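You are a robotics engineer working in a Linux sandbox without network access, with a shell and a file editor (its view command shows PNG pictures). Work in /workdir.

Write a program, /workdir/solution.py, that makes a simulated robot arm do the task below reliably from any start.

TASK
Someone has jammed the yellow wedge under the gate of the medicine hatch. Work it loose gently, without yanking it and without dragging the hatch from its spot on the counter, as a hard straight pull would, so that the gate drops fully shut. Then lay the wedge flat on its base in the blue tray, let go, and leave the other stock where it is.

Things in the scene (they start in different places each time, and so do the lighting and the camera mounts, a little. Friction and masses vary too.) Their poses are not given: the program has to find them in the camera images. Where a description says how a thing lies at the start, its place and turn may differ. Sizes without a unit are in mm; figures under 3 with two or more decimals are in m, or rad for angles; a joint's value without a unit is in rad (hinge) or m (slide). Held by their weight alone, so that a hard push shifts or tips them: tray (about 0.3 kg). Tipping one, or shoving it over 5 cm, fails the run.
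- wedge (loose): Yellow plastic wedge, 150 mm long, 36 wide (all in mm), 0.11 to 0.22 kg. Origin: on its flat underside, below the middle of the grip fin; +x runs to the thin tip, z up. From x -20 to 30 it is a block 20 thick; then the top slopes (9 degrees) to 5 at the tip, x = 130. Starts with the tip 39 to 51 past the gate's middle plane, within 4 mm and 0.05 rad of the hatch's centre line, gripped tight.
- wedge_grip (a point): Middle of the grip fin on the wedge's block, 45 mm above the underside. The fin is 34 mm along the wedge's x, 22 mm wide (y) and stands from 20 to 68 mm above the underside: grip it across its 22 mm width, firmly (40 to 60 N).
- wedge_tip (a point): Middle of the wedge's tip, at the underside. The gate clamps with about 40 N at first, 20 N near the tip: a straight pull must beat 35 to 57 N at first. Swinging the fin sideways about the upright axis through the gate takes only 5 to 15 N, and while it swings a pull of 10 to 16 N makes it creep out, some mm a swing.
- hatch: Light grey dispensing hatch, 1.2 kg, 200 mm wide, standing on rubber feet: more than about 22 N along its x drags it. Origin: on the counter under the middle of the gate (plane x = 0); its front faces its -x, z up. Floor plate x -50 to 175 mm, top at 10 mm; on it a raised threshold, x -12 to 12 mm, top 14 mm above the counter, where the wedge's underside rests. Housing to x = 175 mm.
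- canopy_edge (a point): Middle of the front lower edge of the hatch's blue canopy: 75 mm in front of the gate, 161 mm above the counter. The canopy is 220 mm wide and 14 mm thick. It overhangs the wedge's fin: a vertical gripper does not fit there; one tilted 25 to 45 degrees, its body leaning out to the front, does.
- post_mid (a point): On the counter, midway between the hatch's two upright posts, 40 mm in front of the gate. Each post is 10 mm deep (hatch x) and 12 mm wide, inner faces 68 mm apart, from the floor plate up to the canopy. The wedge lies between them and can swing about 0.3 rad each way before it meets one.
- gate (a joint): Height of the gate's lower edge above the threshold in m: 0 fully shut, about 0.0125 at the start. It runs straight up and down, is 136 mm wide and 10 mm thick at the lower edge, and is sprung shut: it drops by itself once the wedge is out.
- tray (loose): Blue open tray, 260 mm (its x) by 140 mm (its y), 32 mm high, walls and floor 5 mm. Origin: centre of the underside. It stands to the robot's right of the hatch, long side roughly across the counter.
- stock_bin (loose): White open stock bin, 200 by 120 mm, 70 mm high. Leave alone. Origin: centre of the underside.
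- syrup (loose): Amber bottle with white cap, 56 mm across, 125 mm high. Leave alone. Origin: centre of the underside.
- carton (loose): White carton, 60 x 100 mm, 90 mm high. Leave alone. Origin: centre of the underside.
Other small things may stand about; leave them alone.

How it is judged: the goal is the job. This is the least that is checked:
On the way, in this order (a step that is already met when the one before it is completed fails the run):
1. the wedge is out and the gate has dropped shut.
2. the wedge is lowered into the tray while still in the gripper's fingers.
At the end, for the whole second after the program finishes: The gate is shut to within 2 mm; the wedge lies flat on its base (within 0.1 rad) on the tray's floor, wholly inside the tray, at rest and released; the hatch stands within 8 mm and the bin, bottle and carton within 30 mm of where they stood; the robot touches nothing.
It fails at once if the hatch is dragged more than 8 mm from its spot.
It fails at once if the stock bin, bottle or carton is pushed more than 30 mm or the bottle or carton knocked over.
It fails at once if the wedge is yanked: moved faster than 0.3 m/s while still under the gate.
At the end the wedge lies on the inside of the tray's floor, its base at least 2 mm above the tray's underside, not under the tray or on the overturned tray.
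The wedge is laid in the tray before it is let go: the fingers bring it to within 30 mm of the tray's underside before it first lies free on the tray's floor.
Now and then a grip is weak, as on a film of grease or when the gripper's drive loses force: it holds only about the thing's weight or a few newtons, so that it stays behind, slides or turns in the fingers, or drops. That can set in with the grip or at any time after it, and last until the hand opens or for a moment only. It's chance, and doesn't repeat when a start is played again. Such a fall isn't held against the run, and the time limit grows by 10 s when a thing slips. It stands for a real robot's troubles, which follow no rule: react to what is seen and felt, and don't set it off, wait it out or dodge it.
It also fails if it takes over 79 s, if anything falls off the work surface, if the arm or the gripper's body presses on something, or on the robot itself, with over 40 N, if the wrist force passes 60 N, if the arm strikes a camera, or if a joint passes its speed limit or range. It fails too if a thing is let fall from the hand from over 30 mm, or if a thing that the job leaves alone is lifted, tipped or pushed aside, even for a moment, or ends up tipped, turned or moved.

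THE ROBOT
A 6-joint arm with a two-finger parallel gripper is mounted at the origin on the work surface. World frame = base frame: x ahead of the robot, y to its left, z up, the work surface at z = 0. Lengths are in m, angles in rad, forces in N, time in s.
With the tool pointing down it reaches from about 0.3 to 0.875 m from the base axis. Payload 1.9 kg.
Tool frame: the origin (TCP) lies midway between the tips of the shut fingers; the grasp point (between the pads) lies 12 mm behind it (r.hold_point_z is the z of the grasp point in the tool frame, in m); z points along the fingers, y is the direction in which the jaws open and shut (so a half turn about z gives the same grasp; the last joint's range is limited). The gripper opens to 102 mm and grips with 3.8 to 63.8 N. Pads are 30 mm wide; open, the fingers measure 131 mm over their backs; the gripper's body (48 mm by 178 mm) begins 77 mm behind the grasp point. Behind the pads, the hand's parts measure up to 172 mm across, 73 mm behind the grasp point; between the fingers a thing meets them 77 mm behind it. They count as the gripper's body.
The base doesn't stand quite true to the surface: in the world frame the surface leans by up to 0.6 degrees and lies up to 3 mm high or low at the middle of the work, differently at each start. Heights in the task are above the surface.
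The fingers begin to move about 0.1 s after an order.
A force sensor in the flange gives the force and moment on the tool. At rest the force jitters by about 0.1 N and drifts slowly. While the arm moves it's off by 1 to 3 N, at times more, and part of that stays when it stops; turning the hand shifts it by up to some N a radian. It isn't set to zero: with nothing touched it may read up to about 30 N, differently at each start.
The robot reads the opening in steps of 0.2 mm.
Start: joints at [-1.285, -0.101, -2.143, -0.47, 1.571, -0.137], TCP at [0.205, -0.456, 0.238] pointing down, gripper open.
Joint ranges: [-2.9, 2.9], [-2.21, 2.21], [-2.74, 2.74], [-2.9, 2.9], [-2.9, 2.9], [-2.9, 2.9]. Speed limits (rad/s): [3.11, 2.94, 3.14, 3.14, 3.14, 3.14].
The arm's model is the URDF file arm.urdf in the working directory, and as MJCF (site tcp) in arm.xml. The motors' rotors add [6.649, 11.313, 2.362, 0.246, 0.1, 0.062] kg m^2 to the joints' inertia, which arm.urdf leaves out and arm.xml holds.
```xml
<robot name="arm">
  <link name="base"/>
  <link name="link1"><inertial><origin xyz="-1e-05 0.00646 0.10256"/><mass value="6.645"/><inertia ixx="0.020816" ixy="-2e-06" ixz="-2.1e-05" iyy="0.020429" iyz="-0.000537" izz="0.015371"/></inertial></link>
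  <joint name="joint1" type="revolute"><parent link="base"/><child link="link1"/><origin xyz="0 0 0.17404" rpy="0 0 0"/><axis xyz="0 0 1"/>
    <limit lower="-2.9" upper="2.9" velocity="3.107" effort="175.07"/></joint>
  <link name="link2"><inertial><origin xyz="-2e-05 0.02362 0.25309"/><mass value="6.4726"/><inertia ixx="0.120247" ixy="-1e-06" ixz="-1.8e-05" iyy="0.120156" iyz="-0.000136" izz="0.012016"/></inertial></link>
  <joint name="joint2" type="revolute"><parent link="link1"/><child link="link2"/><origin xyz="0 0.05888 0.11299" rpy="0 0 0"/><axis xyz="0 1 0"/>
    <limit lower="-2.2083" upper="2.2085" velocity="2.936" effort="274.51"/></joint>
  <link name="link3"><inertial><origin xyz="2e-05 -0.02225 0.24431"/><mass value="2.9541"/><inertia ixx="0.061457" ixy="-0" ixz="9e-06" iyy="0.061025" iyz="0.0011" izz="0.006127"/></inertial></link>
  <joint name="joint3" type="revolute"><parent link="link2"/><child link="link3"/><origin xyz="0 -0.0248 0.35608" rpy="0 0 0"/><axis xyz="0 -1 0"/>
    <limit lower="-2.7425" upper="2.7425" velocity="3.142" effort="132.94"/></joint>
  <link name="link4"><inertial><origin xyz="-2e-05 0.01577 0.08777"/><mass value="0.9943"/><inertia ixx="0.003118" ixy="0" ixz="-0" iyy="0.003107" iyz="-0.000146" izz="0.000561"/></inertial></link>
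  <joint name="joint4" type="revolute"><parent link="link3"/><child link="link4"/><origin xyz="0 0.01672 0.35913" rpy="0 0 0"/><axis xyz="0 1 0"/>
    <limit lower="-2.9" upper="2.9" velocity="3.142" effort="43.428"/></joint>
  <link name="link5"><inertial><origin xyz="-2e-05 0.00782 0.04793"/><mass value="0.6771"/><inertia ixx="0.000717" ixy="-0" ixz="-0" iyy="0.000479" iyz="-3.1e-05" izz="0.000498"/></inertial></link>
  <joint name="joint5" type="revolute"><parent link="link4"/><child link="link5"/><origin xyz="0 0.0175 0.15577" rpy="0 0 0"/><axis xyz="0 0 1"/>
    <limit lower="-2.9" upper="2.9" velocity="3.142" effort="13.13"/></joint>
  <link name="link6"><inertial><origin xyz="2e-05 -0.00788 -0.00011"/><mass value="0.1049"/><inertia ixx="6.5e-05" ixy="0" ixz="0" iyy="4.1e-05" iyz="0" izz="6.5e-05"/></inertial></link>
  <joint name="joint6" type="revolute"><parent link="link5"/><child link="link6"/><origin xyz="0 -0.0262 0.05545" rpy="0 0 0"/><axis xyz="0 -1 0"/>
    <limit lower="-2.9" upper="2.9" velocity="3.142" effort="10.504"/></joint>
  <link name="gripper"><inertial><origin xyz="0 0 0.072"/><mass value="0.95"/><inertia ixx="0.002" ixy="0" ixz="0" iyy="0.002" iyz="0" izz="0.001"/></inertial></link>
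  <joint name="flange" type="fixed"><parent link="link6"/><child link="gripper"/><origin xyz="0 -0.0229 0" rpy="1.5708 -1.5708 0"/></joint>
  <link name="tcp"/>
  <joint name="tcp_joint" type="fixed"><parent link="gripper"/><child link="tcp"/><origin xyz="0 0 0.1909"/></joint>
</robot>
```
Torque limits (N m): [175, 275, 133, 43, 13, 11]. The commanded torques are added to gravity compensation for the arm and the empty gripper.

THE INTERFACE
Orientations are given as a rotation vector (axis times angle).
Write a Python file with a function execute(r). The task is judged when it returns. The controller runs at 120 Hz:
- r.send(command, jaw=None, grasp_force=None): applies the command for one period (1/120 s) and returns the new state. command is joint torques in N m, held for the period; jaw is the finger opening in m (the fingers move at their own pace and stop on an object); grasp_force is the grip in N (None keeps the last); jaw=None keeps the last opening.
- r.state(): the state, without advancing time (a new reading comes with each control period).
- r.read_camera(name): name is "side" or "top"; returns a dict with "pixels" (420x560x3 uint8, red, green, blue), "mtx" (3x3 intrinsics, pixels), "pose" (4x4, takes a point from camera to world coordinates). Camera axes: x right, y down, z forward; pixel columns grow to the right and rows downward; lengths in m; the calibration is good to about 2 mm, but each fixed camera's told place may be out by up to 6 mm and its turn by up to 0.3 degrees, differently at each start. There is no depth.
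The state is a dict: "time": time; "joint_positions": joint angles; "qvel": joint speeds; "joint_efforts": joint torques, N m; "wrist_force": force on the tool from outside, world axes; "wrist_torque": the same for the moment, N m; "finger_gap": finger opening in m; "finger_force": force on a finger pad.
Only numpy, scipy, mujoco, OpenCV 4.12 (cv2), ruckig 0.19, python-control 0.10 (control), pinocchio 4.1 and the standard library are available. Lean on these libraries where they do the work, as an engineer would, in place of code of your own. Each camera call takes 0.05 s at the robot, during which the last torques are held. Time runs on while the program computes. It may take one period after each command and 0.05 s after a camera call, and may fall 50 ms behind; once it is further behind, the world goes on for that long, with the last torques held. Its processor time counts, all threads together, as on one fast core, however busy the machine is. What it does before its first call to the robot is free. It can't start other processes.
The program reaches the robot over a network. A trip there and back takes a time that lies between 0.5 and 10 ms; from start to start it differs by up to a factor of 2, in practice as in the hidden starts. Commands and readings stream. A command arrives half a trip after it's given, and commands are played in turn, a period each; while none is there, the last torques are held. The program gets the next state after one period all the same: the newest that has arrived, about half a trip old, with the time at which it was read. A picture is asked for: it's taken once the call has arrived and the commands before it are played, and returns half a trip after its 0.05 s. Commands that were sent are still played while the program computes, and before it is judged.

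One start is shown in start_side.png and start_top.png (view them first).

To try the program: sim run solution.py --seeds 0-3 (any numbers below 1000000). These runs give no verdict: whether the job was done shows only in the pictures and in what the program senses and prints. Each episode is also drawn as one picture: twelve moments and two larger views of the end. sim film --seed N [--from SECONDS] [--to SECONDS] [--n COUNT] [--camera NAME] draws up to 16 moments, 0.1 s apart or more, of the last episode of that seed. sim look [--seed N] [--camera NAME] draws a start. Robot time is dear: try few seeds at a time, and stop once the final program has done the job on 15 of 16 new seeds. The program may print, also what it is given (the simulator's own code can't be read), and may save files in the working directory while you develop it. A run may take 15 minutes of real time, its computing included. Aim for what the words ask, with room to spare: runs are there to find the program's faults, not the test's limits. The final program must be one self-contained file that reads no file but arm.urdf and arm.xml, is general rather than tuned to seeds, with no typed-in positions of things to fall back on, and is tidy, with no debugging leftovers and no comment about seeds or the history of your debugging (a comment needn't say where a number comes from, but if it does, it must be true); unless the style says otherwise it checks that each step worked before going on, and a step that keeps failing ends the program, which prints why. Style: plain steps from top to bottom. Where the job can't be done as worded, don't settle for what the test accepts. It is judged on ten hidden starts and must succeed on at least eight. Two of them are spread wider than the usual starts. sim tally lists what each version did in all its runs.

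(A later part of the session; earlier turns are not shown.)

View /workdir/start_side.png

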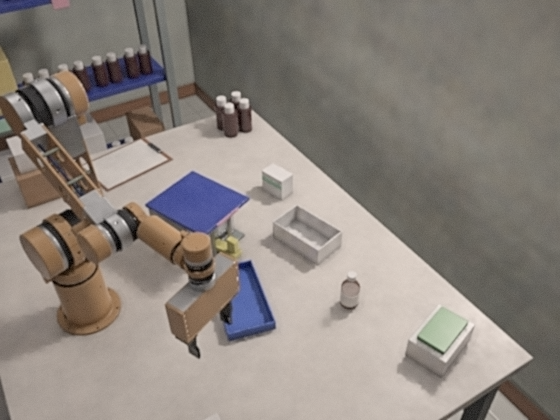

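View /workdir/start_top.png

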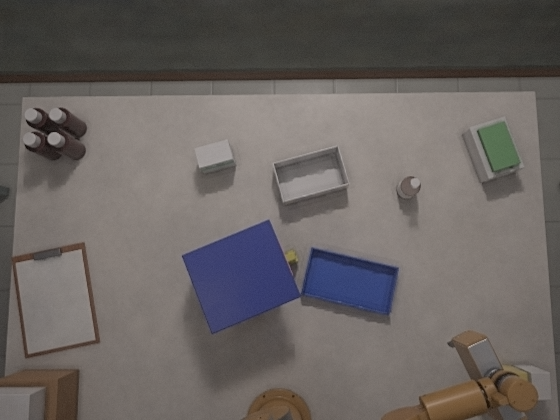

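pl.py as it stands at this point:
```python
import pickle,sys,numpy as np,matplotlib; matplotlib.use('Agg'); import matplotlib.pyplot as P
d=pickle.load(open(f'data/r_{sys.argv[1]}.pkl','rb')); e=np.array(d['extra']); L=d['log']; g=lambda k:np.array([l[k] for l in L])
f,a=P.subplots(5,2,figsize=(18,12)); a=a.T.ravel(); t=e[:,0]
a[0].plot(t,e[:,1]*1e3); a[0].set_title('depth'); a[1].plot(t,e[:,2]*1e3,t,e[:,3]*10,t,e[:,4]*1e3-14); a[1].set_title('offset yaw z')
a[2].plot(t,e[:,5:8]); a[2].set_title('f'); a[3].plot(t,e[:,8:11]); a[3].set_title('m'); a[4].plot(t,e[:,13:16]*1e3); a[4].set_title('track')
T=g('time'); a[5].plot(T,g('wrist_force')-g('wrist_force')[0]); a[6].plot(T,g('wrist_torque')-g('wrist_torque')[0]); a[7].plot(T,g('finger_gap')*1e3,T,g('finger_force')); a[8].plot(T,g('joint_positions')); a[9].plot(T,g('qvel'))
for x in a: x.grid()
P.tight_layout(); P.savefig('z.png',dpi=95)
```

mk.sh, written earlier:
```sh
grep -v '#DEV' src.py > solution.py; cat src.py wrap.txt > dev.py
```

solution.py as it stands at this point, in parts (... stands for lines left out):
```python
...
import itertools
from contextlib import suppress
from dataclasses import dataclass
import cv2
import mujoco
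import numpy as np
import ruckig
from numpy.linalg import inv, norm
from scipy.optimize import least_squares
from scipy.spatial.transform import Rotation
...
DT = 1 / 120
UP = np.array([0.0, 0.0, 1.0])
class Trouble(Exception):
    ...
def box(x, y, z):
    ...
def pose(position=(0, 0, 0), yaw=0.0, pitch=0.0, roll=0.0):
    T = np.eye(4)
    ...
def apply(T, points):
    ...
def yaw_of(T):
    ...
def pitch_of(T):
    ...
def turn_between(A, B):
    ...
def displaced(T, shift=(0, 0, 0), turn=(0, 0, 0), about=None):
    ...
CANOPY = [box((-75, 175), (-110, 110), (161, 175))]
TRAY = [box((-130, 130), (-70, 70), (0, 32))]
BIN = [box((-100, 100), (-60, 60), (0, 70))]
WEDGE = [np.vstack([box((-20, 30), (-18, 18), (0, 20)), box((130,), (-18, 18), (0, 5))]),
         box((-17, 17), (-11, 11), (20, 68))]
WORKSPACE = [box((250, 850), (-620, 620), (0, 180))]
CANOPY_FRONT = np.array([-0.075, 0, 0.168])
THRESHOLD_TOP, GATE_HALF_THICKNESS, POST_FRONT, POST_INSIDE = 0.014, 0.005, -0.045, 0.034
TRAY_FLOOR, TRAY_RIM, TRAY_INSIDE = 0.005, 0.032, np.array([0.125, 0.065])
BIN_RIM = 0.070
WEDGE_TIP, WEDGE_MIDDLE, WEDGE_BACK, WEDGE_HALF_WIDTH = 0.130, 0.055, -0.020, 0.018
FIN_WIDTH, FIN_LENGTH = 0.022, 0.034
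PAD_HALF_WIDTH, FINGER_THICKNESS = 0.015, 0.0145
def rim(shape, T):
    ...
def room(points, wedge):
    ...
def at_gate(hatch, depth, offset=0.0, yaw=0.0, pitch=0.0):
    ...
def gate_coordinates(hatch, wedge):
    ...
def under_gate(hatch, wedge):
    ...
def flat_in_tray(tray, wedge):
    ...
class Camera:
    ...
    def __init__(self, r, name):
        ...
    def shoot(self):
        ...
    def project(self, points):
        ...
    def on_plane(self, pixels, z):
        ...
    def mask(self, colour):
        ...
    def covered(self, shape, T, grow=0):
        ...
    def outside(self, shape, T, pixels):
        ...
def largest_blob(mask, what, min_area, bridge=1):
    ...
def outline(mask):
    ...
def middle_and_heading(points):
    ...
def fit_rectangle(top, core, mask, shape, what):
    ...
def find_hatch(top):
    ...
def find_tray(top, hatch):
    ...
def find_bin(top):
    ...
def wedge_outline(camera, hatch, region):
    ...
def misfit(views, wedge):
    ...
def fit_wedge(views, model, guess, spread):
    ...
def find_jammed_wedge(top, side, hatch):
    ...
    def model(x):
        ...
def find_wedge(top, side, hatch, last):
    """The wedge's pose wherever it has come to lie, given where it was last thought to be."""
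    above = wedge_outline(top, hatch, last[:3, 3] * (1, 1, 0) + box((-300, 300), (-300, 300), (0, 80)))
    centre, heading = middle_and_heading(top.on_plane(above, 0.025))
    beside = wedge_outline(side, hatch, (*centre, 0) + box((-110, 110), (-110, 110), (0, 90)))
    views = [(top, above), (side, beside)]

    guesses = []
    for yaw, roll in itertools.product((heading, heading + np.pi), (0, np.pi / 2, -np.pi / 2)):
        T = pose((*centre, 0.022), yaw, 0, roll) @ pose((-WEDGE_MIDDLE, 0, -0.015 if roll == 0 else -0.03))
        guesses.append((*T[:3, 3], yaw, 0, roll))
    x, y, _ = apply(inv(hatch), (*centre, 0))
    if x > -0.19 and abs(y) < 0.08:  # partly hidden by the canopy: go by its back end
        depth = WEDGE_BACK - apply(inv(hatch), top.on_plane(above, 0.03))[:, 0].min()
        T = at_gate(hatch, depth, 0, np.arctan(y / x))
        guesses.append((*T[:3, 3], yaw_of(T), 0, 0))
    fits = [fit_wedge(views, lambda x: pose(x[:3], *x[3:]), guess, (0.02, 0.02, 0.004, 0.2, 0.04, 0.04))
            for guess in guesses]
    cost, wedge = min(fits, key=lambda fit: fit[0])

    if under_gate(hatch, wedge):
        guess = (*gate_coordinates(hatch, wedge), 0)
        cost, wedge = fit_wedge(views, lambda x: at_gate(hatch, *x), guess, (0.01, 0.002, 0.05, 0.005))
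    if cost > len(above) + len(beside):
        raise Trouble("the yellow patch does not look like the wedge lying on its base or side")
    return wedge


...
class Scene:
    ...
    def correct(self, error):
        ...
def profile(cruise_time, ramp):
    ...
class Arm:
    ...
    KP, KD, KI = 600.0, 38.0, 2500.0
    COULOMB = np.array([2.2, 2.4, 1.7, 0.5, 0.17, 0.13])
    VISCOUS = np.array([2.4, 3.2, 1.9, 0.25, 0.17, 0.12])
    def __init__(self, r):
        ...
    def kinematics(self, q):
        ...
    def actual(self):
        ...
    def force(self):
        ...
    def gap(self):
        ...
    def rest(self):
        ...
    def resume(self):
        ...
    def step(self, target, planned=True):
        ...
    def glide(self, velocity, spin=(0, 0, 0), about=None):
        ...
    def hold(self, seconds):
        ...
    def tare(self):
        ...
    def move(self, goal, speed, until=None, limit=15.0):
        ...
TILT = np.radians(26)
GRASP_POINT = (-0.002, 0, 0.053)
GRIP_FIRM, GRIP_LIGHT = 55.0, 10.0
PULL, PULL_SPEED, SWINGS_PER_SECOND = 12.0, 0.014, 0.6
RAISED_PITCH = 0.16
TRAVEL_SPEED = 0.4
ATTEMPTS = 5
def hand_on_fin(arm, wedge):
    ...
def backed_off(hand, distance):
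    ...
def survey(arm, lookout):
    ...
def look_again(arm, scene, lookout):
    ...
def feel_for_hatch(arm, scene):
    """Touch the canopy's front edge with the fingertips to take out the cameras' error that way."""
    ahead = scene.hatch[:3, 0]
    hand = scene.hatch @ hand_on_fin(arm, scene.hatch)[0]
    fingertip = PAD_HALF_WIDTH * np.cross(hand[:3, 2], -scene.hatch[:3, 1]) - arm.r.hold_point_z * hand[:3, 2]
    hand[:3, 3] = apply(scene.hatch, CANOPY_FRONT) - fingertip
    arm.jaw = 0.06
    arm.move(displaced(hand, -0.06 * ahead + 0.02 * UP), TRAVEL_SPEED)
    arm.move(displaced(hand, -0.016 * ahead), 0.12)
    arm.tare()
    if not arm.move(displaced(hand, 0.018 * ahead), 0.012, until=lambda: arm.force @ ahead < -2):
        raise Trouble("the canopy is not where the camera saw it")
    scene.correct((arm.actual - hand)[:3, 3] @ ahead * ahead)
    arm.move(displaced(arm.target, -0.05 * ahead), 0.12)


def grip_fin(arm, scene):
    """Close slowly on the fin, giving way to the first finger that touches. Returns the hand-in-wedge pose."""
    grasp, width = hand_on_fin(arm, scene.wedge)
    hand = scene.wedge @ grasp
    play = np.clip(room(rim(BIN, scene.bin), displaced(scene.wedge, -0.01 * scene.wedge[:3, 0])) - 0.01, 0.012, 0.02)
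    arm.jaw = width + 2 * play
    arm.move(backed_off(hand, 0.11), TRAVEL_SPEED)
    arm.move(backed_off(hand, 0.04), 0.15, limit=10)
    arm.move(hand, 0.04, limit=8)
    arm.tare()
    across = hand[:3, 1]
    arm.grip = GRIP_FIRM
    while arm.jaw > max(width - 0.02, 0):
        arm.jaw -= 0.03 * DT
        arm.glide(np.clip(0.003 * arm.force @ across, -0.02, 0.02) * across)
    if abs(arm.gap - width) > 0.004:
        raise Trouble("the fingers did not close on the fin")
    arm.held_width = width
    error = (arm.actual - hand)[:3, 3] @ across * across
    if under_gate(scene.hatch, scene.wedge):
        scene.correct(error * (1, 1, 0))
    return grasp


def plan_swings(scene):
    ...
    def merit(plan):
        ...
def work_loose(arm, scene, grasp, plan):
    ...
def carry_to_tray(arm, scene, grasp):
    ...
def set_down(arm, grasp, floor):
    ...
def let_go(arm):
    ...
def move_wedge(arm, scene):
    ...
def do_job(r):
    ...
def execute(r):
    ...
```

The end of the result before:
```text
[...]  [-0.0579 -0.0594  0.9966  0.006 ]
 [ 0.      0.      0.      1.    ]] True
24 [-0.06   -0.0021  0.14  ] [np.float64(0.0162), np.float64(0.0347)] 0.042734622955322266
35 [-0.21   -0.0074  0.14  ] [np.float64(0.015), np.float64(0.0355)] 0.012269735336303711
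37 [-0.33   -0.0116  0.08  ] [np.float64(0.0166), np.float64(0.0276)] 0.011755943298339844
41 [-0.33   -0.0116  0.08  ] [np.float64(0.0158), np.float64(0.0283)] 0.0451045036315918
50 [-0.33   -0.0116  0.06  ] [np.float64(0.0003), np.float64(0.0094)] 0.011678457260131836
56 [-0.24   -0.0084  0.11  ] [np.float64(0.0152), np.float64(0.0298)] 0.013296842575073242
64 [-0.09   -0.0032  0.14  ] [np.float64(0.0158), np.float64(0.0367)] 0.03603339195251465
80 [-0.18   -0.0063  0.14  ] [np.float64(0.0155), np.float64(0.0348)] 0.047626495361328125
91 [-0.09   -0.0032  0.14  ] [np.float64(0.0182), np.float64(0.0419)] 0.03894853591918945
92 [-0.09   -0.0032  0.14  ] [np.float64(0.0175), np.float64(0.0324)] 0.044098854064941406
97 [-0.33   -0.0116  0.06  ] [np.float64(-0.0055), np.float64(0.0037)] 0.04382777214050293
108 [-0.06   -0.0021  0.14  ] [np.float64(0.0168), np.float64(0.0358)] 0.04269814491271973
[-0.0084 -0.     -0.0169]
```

```bash
cd /workdir; sed -i 's/np.cross(hand\[:3, 2\], -scene.hatch/np.cross(hand[:3, 2], scene.hatch/' src.py; sh mk.sh; sim run dev.py --seeds 1,37,96
```

```text
seed 1: ran (27.67 s, 0.43 s of it while the program computed)
  peaks (forces smoothed over 0.04 s; joint_speed as a share of its limit): {'wrist_N': 7.98, 'joint_speed': 0.29}
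  printed:
    touch -0.0107 side [ 0.0172 -0.0064  0.    ]
    plan [0.   0.   0.14] gate coords [ 0.0868  0.0017 -0.0063]
    grip [ 0.      0.0005 -0.    ] 0.021717 [ 0.  -0.5  1.8] 10.4917
    out 0.1481 15.4167
    carry 0.08700000000000001
    down True 0.0013 22.2833
    costs [ 89. 165. 173.  91. 195. 206.] 408
    seen [-0.0507  0.0127  0.0087] [-0.023  0.045 -0.057] hatch [-0.0002  0.0001] -0.0002
    The wedge is out from under the gate and lies flat in the tray.
    log 97197c
seed 37: ran (29.6 s, 0.39 s of it while the program computed)
  peaks (forces smoothed over 0.04 s; joint_speed as a share of its limit): {'wrist_N': 8.82, 'joint_speed': 0.29}
  printed:
    touch 0.001 side [-0.0022 -0.0092  0.    ]
    plan [-0.33  -0.012  0.06 ] gate coords [ 0.0885  0.0022 -0.021 ]
    grip [ 0.      0.0006 -0.    ] 0.021888 [-0.1 -0.  -1.6] 11.325
    out 0.1551 17.1583
    carry 0.08700000000000001
    down True 0.0039 24.4583
    costs [ 75. 158. 150.  80. 142. 148.] 303
    seen [-0.0511  0.0119  0.0081] [-0.046  0.031 -0.007] hatch [-0.0003  0.0001] -0.0027
    The wedge is out from under the gate and lies flat in the tray.
    log 9ef961
seed 96: ran (26.98 s, 0.5 s of it while the program computed)
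  peaks (forces smoothed over 0.04 s; joint_speed as a share of its limit): {'wrist_N': 7.51, 'joint_speed': 0.29}
  printed:
    touch 0.0026 side [-0.008   0.0048  0.    ]
    plan [0.   0.   0.14] gate coords [ 0.0834 -0.0014  0.0168]
    grip [ 0.     -0.0016  0.    ] 0.021717 [-1.4 -2.   2.9] 11.4167
    out 0.1455 16.55
    carry 0.05209130226966632
    down True 0.002 21.6667
    costs [ 66. 149. 139.  70. 150. 130.] 293
    seen [-0.0479  0.016   0.0094] [-0.041  0.072 -0.016] hatch [-0.0002  0.0003] -0.0018
    The wedge is out from under the gate and lies flat in the tray.
    log 083e4f
seed 1 drawn, picture: /workdir/pics/film_17_1.png
seed 37 drawn, picture: /workdir/pics/film_17_37.png
seed 96 drawn, picture: /workdir/pics/film_17_96.png
3 run
```

```bash
cd /workdir; python pl.py 083e4f; cp z.png z1.png; python pl.py 9ef961; sim film --seed 37 --from 11 --to 21 --n 12 --camera top
```

View /workdir/z1.png

View /workdir/z.png

View /workdir/pics/film_17_37.png

```text
picture: /workdir/pics/part_0_37.png
```

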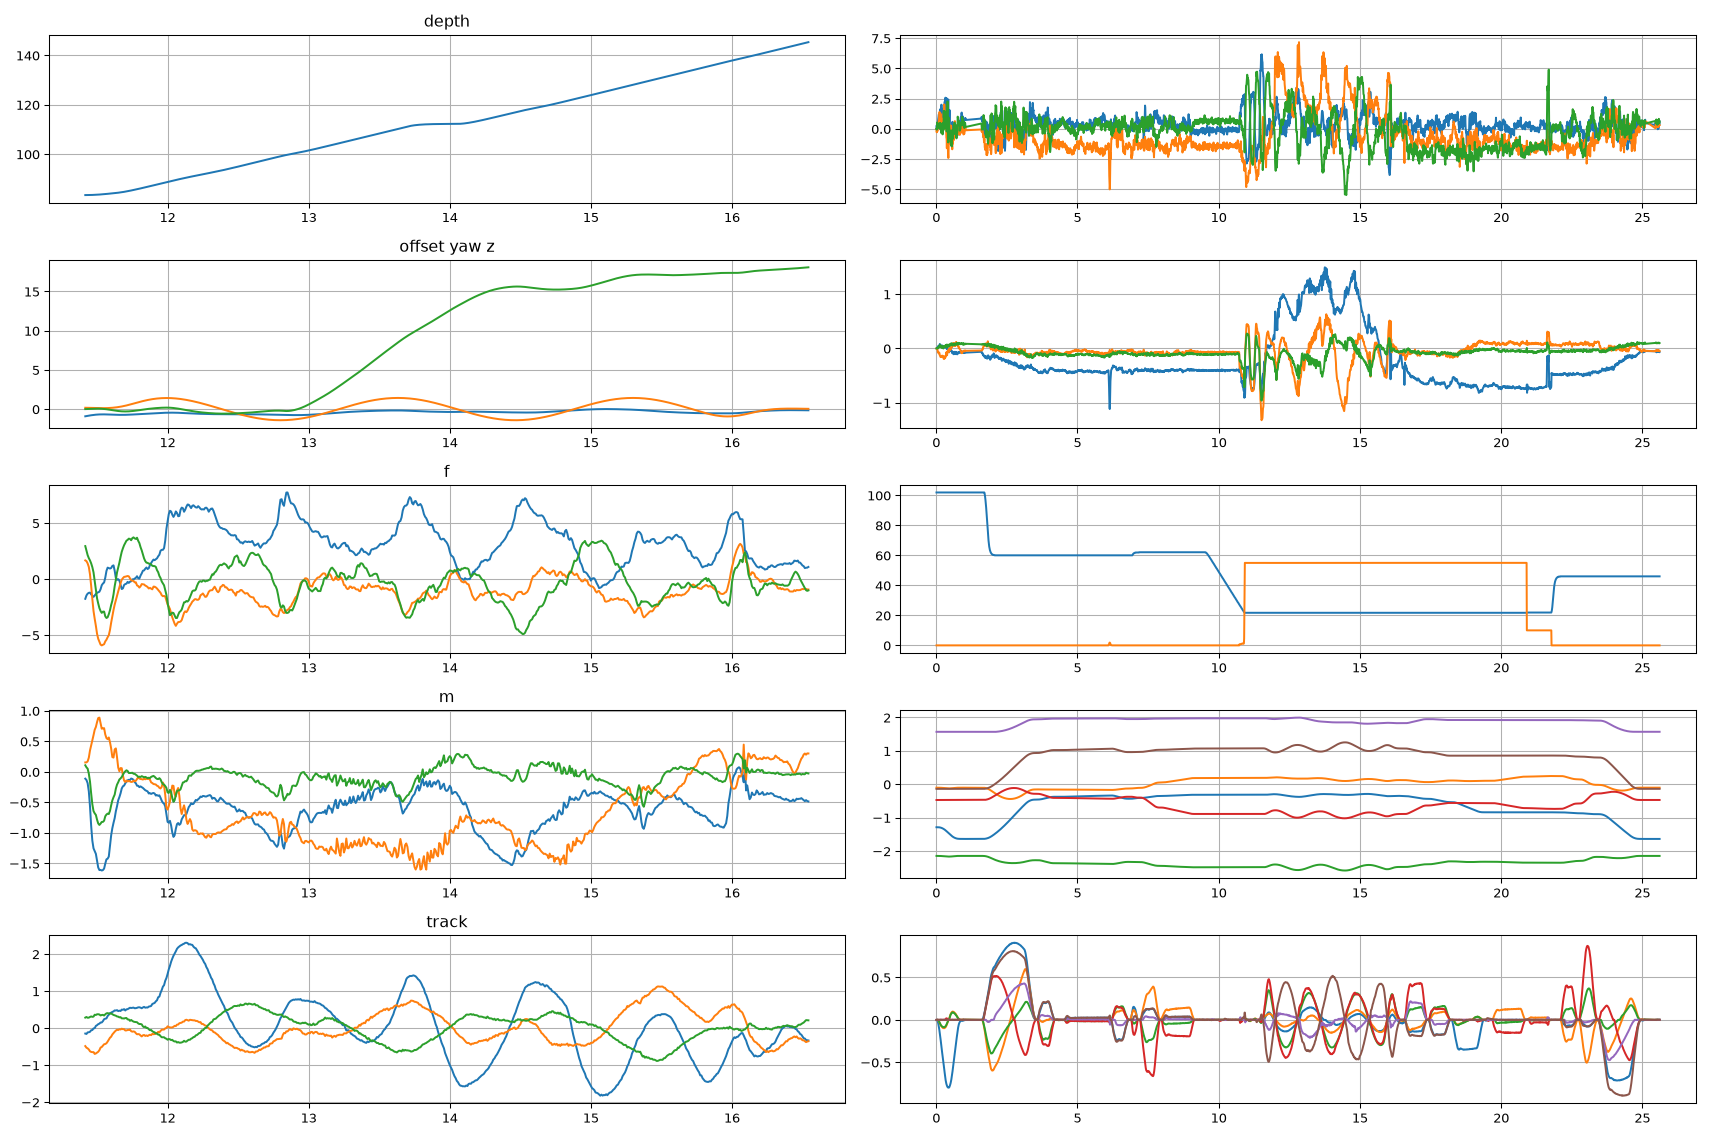

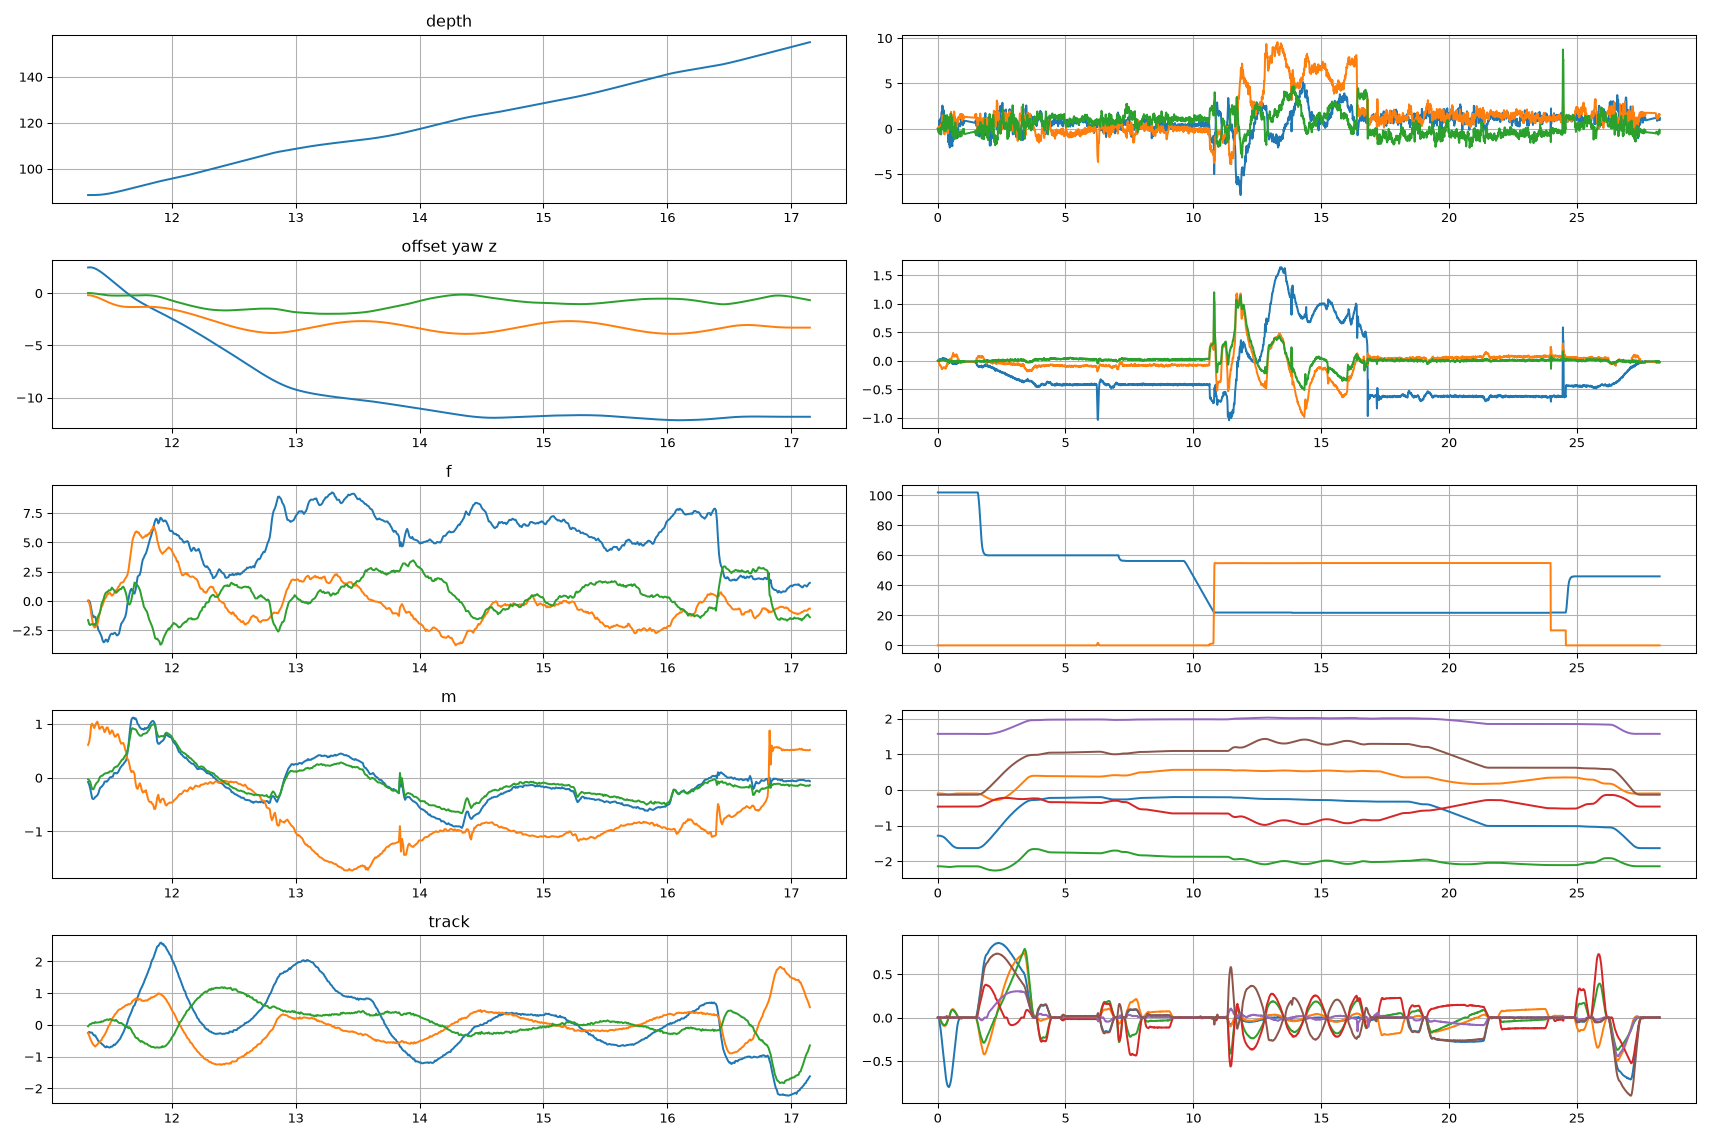

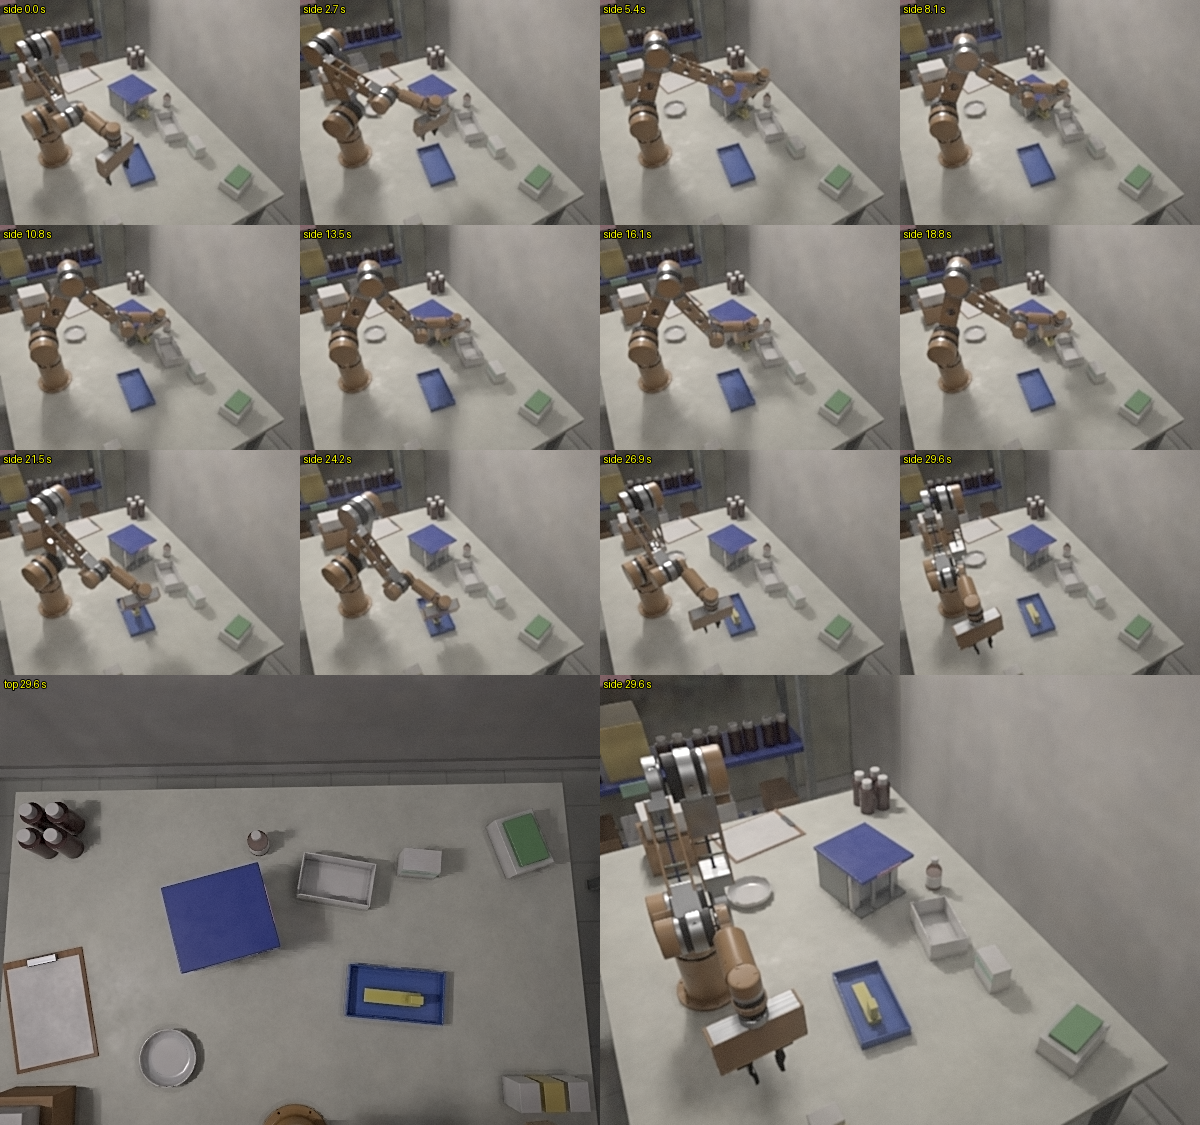

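```bash
cd /workdir; python - <<'E'
s=open('src.py').read()
s=s.replace('''    while arm.jaw > max(width - 0.02, 0):
        arm.jaw -= 0.03 * DT
        arm.glide(np.clip(0.003 * arm.force @ across, -0.02, 0.02) * across)
''','''    while arm.jaw > width - 0.018:
        arm.jaw -= 0.03 * DT
        give = 0.003 if arm.gap > width + 0.001 else 0.0008
        arm.glide(np.clip(give * arm.force @ across, -0.02, 0.02) * across)
''')
s=s.replace('''        guess = (*gate_coordinates(hatch, wedge), 0)
''','''        guess = (*gate_coordinates(hatch, wedge), pitch_of(wedge) if abs(pitch_of(wedge)) > 0.07 else 0)
''')
open('src.py','w').write(s)
E
sh mk.sh
cat > f1.txt <<'E'
_st={'t':None,'done':False}
def FAULT(s,jaw,g):
    if _st['done'] or not s.log: return jaw,g
    L=s.log[-1]
    if _st['t'] is None and L['finger_force']>40: _st['t']=L['time']
    if _st['t'] and L['time']>_st['t']+2.0:
        if jaw>0.03: _st['done']=True; return jaw,g
        return (jaw if int(L['time']*120)%2 else jaw),3.8
    return jaw,g
E
cat > f2.txt <<'E'
_carry=carry_to_tray; _n=[0]
def carry_to_tray(arm,scene,grasp):
    _n[0]+=1
    if _n[0]>1: return _carry(arm,scene,grasp)
    global FAULT
    st={}
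    def FAULT(s,jaw,g):
        w=arm.target@inv(grasp); x,y,_=apply(inv(scene.tray)@w,(0.03,0,0))
        if 't' not in st and abs(x)<.13 and abs(y)<.07: st['t']=arm.state['time']; print('drop at',st['t'])
        return (0.027 if 't' in st and arm.state['time']<st['t']+.35 else jaw),g
    _carry(arm,scene,grasp)
E
cat > f3.txt <<'E'
_carry=carry_to_tray; _n=[0]
def carry_to_tray(arm,scene,grasp):
    _n[0]+=1
    _carry(arm,scene,grasp)
    if _n[0]>1: return
    w=scene.tray@pose((-.055,0.015*SIGN,.03),roll=SIGN*0.95)
    arm.move(w@grasp,.1); arm.jaw=0.09; arm.hold(.7); arm.held_width=None
    raise Trouble('test topple')
SIGN=1
E
for k in 1 2 3; do cat dev.py f$k.txt > dev$k.py; done
sim run dev1.py --seeds 2; sim run dev2.py --seeds 3; sim run dev3.py --seeds 4
```

```text
seed 2: ran (28.2 s, 0.42 s of it while the program computed)
  peaks (forces smoothed over 0.04 s; joint_speed as a share of its limit): {'wrist_N': 10.4, 'joint_speed': 0.3}
  printed:
    touch -0.003 side [-0.0079 -0.0007  0.    ]
    plan [0.   0.   0.14] gate coords [ 0.0839 -0.0018  0.0141]
    grip [-0.0001  0.0046 -0.    ] 0.021717 [ 0.8  0.9 -3.8] 11.1083
    out 0.154 16.8833
    carry 0.049
    down True -0.0011 22.85
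    costs [114. 240. 187. 112. 192. 192.] 410
    seen [0.0651 0.0076 0.0196] [-3.136  0.007  0.061] hatch [-0.0002 -0.0002] 0.003
    The wedge is out from under the gate and lies flat in the tray.
    log a72a1c
seed 2 drawn, picture: /workdir/pics/film_18_2.png
1 run
seed 3: ran (49.18 s, 1.43 s of it while the program computed)
  peaks (forces smoothed over 0.04 s; joint_speed as a share of its limit): {'wrist_N': 9.12, 'joint_speed': 0.61}
  printed:
    touch 0.004 side [ 0.0051 -0.0055  0.    ]
    plan [0.   0.   0.14] gate coords [ 0.0872 -0.0002 -0.0046]
    grip [ 0.      0.0002 -0.    ] 0.021888 [-1.   0.8 -2.5] 11.8
    out 0.1471 16.9333
    carry 0.049
    drop at 19.4917
    20.0 s: the wedge slipped out of the fingers
    costs [210. 205.  65. 322. 476. 523.] 269
    seen [-0.0348 -0.0146  0.0241] [ 0.424  0.036 -1.563] hatch [-0.0002 -0.0001] 0.0009
    plan [0.   0.   0.14] gate coords [0.2651 0.2603 0.2521]
    26.7 s: the hand met something in its way
    costs [204. 202.  61. 304. 466. 503.] 260
    seen [-0.0348 -0.0144  0.0239] [ 0.427  0.03  -1.562] hatch [-0.0003 -0.0001] 0.0001
    plan [0.   0.   0.14] gate coords [0.2539 0.2471 0.1978]
    33.5 s: the hand met something in its way
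    costs [189. 196.  60. 312. 465. 403.] 252
    seen [-0.0349 -0.0148  0.0245] [ 0.445  0.034 -1.552] hatch [-0.0002 -0.0001] 0.0011
    plan [0.   0.   0.14] gate coords [0.2443 0.2374 0.1464]
    38.8 s: the pose is out of the arm's reach
    costs [228. 242.  65. 351. 598. 602.] 312
    seen [-0.0352 -0.0149  0.0243] [ 0.447  0.032 -1.546] hatch [-0.0002 -0.0002] 0.0021
    plan [0.   0.   0.14] gate coords [0.2442 0.2374 0.1453]
    44.0 s: the pose is out of the arm's reach
    costs [189. 197.  59. 312. 466. 402.] 252
    seen [-0.035  -0.0149  0.0248] [ 0.445  0.035 -1.552] hatch [-0.0001 -0.0001] 0.0014
    Stopped: the wedge is not in the tray after 5 tries.
    log 0dd4e4
seed 3 drawn, picture: /workdir/pics/film_19_3.png
1 run
seed 4: stopped at 24.47 s: the force at the wrist passed 60 N (24.47 s, 0.58 s of it while the program computed)
  peaks (forces smoothed over 0.04 s; joint_speed as a share of its limit): {'wrist_N': 68.54, 'joint_speed': 0.32}
  printed:
    touch 0.0009 side [-0.0025 -0.0021  0.    ]
    plan [0.   0.   0.14] gate coords [0.0872 0.0022 0.0007]
    grip [ 0.     -0.0005  0.    ] 0.021717 [-2.5 -5.1  5.2] 11.875
    out 0.1485 17.525
    carry 0.049
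    log f1dc4a
seed 4 drawn, picture: /workdir/pics/film_20_4.png
1 run
```

View /workdir/pics/film_19_3.png

View /workdir/pics/film_20_4.png

```bash
cd /workdir; python pl.py a72a1c; cp z.png z1.png; python pl.py 0dd4e4
```

View /workdir/z1.png

View /workdir/z.png

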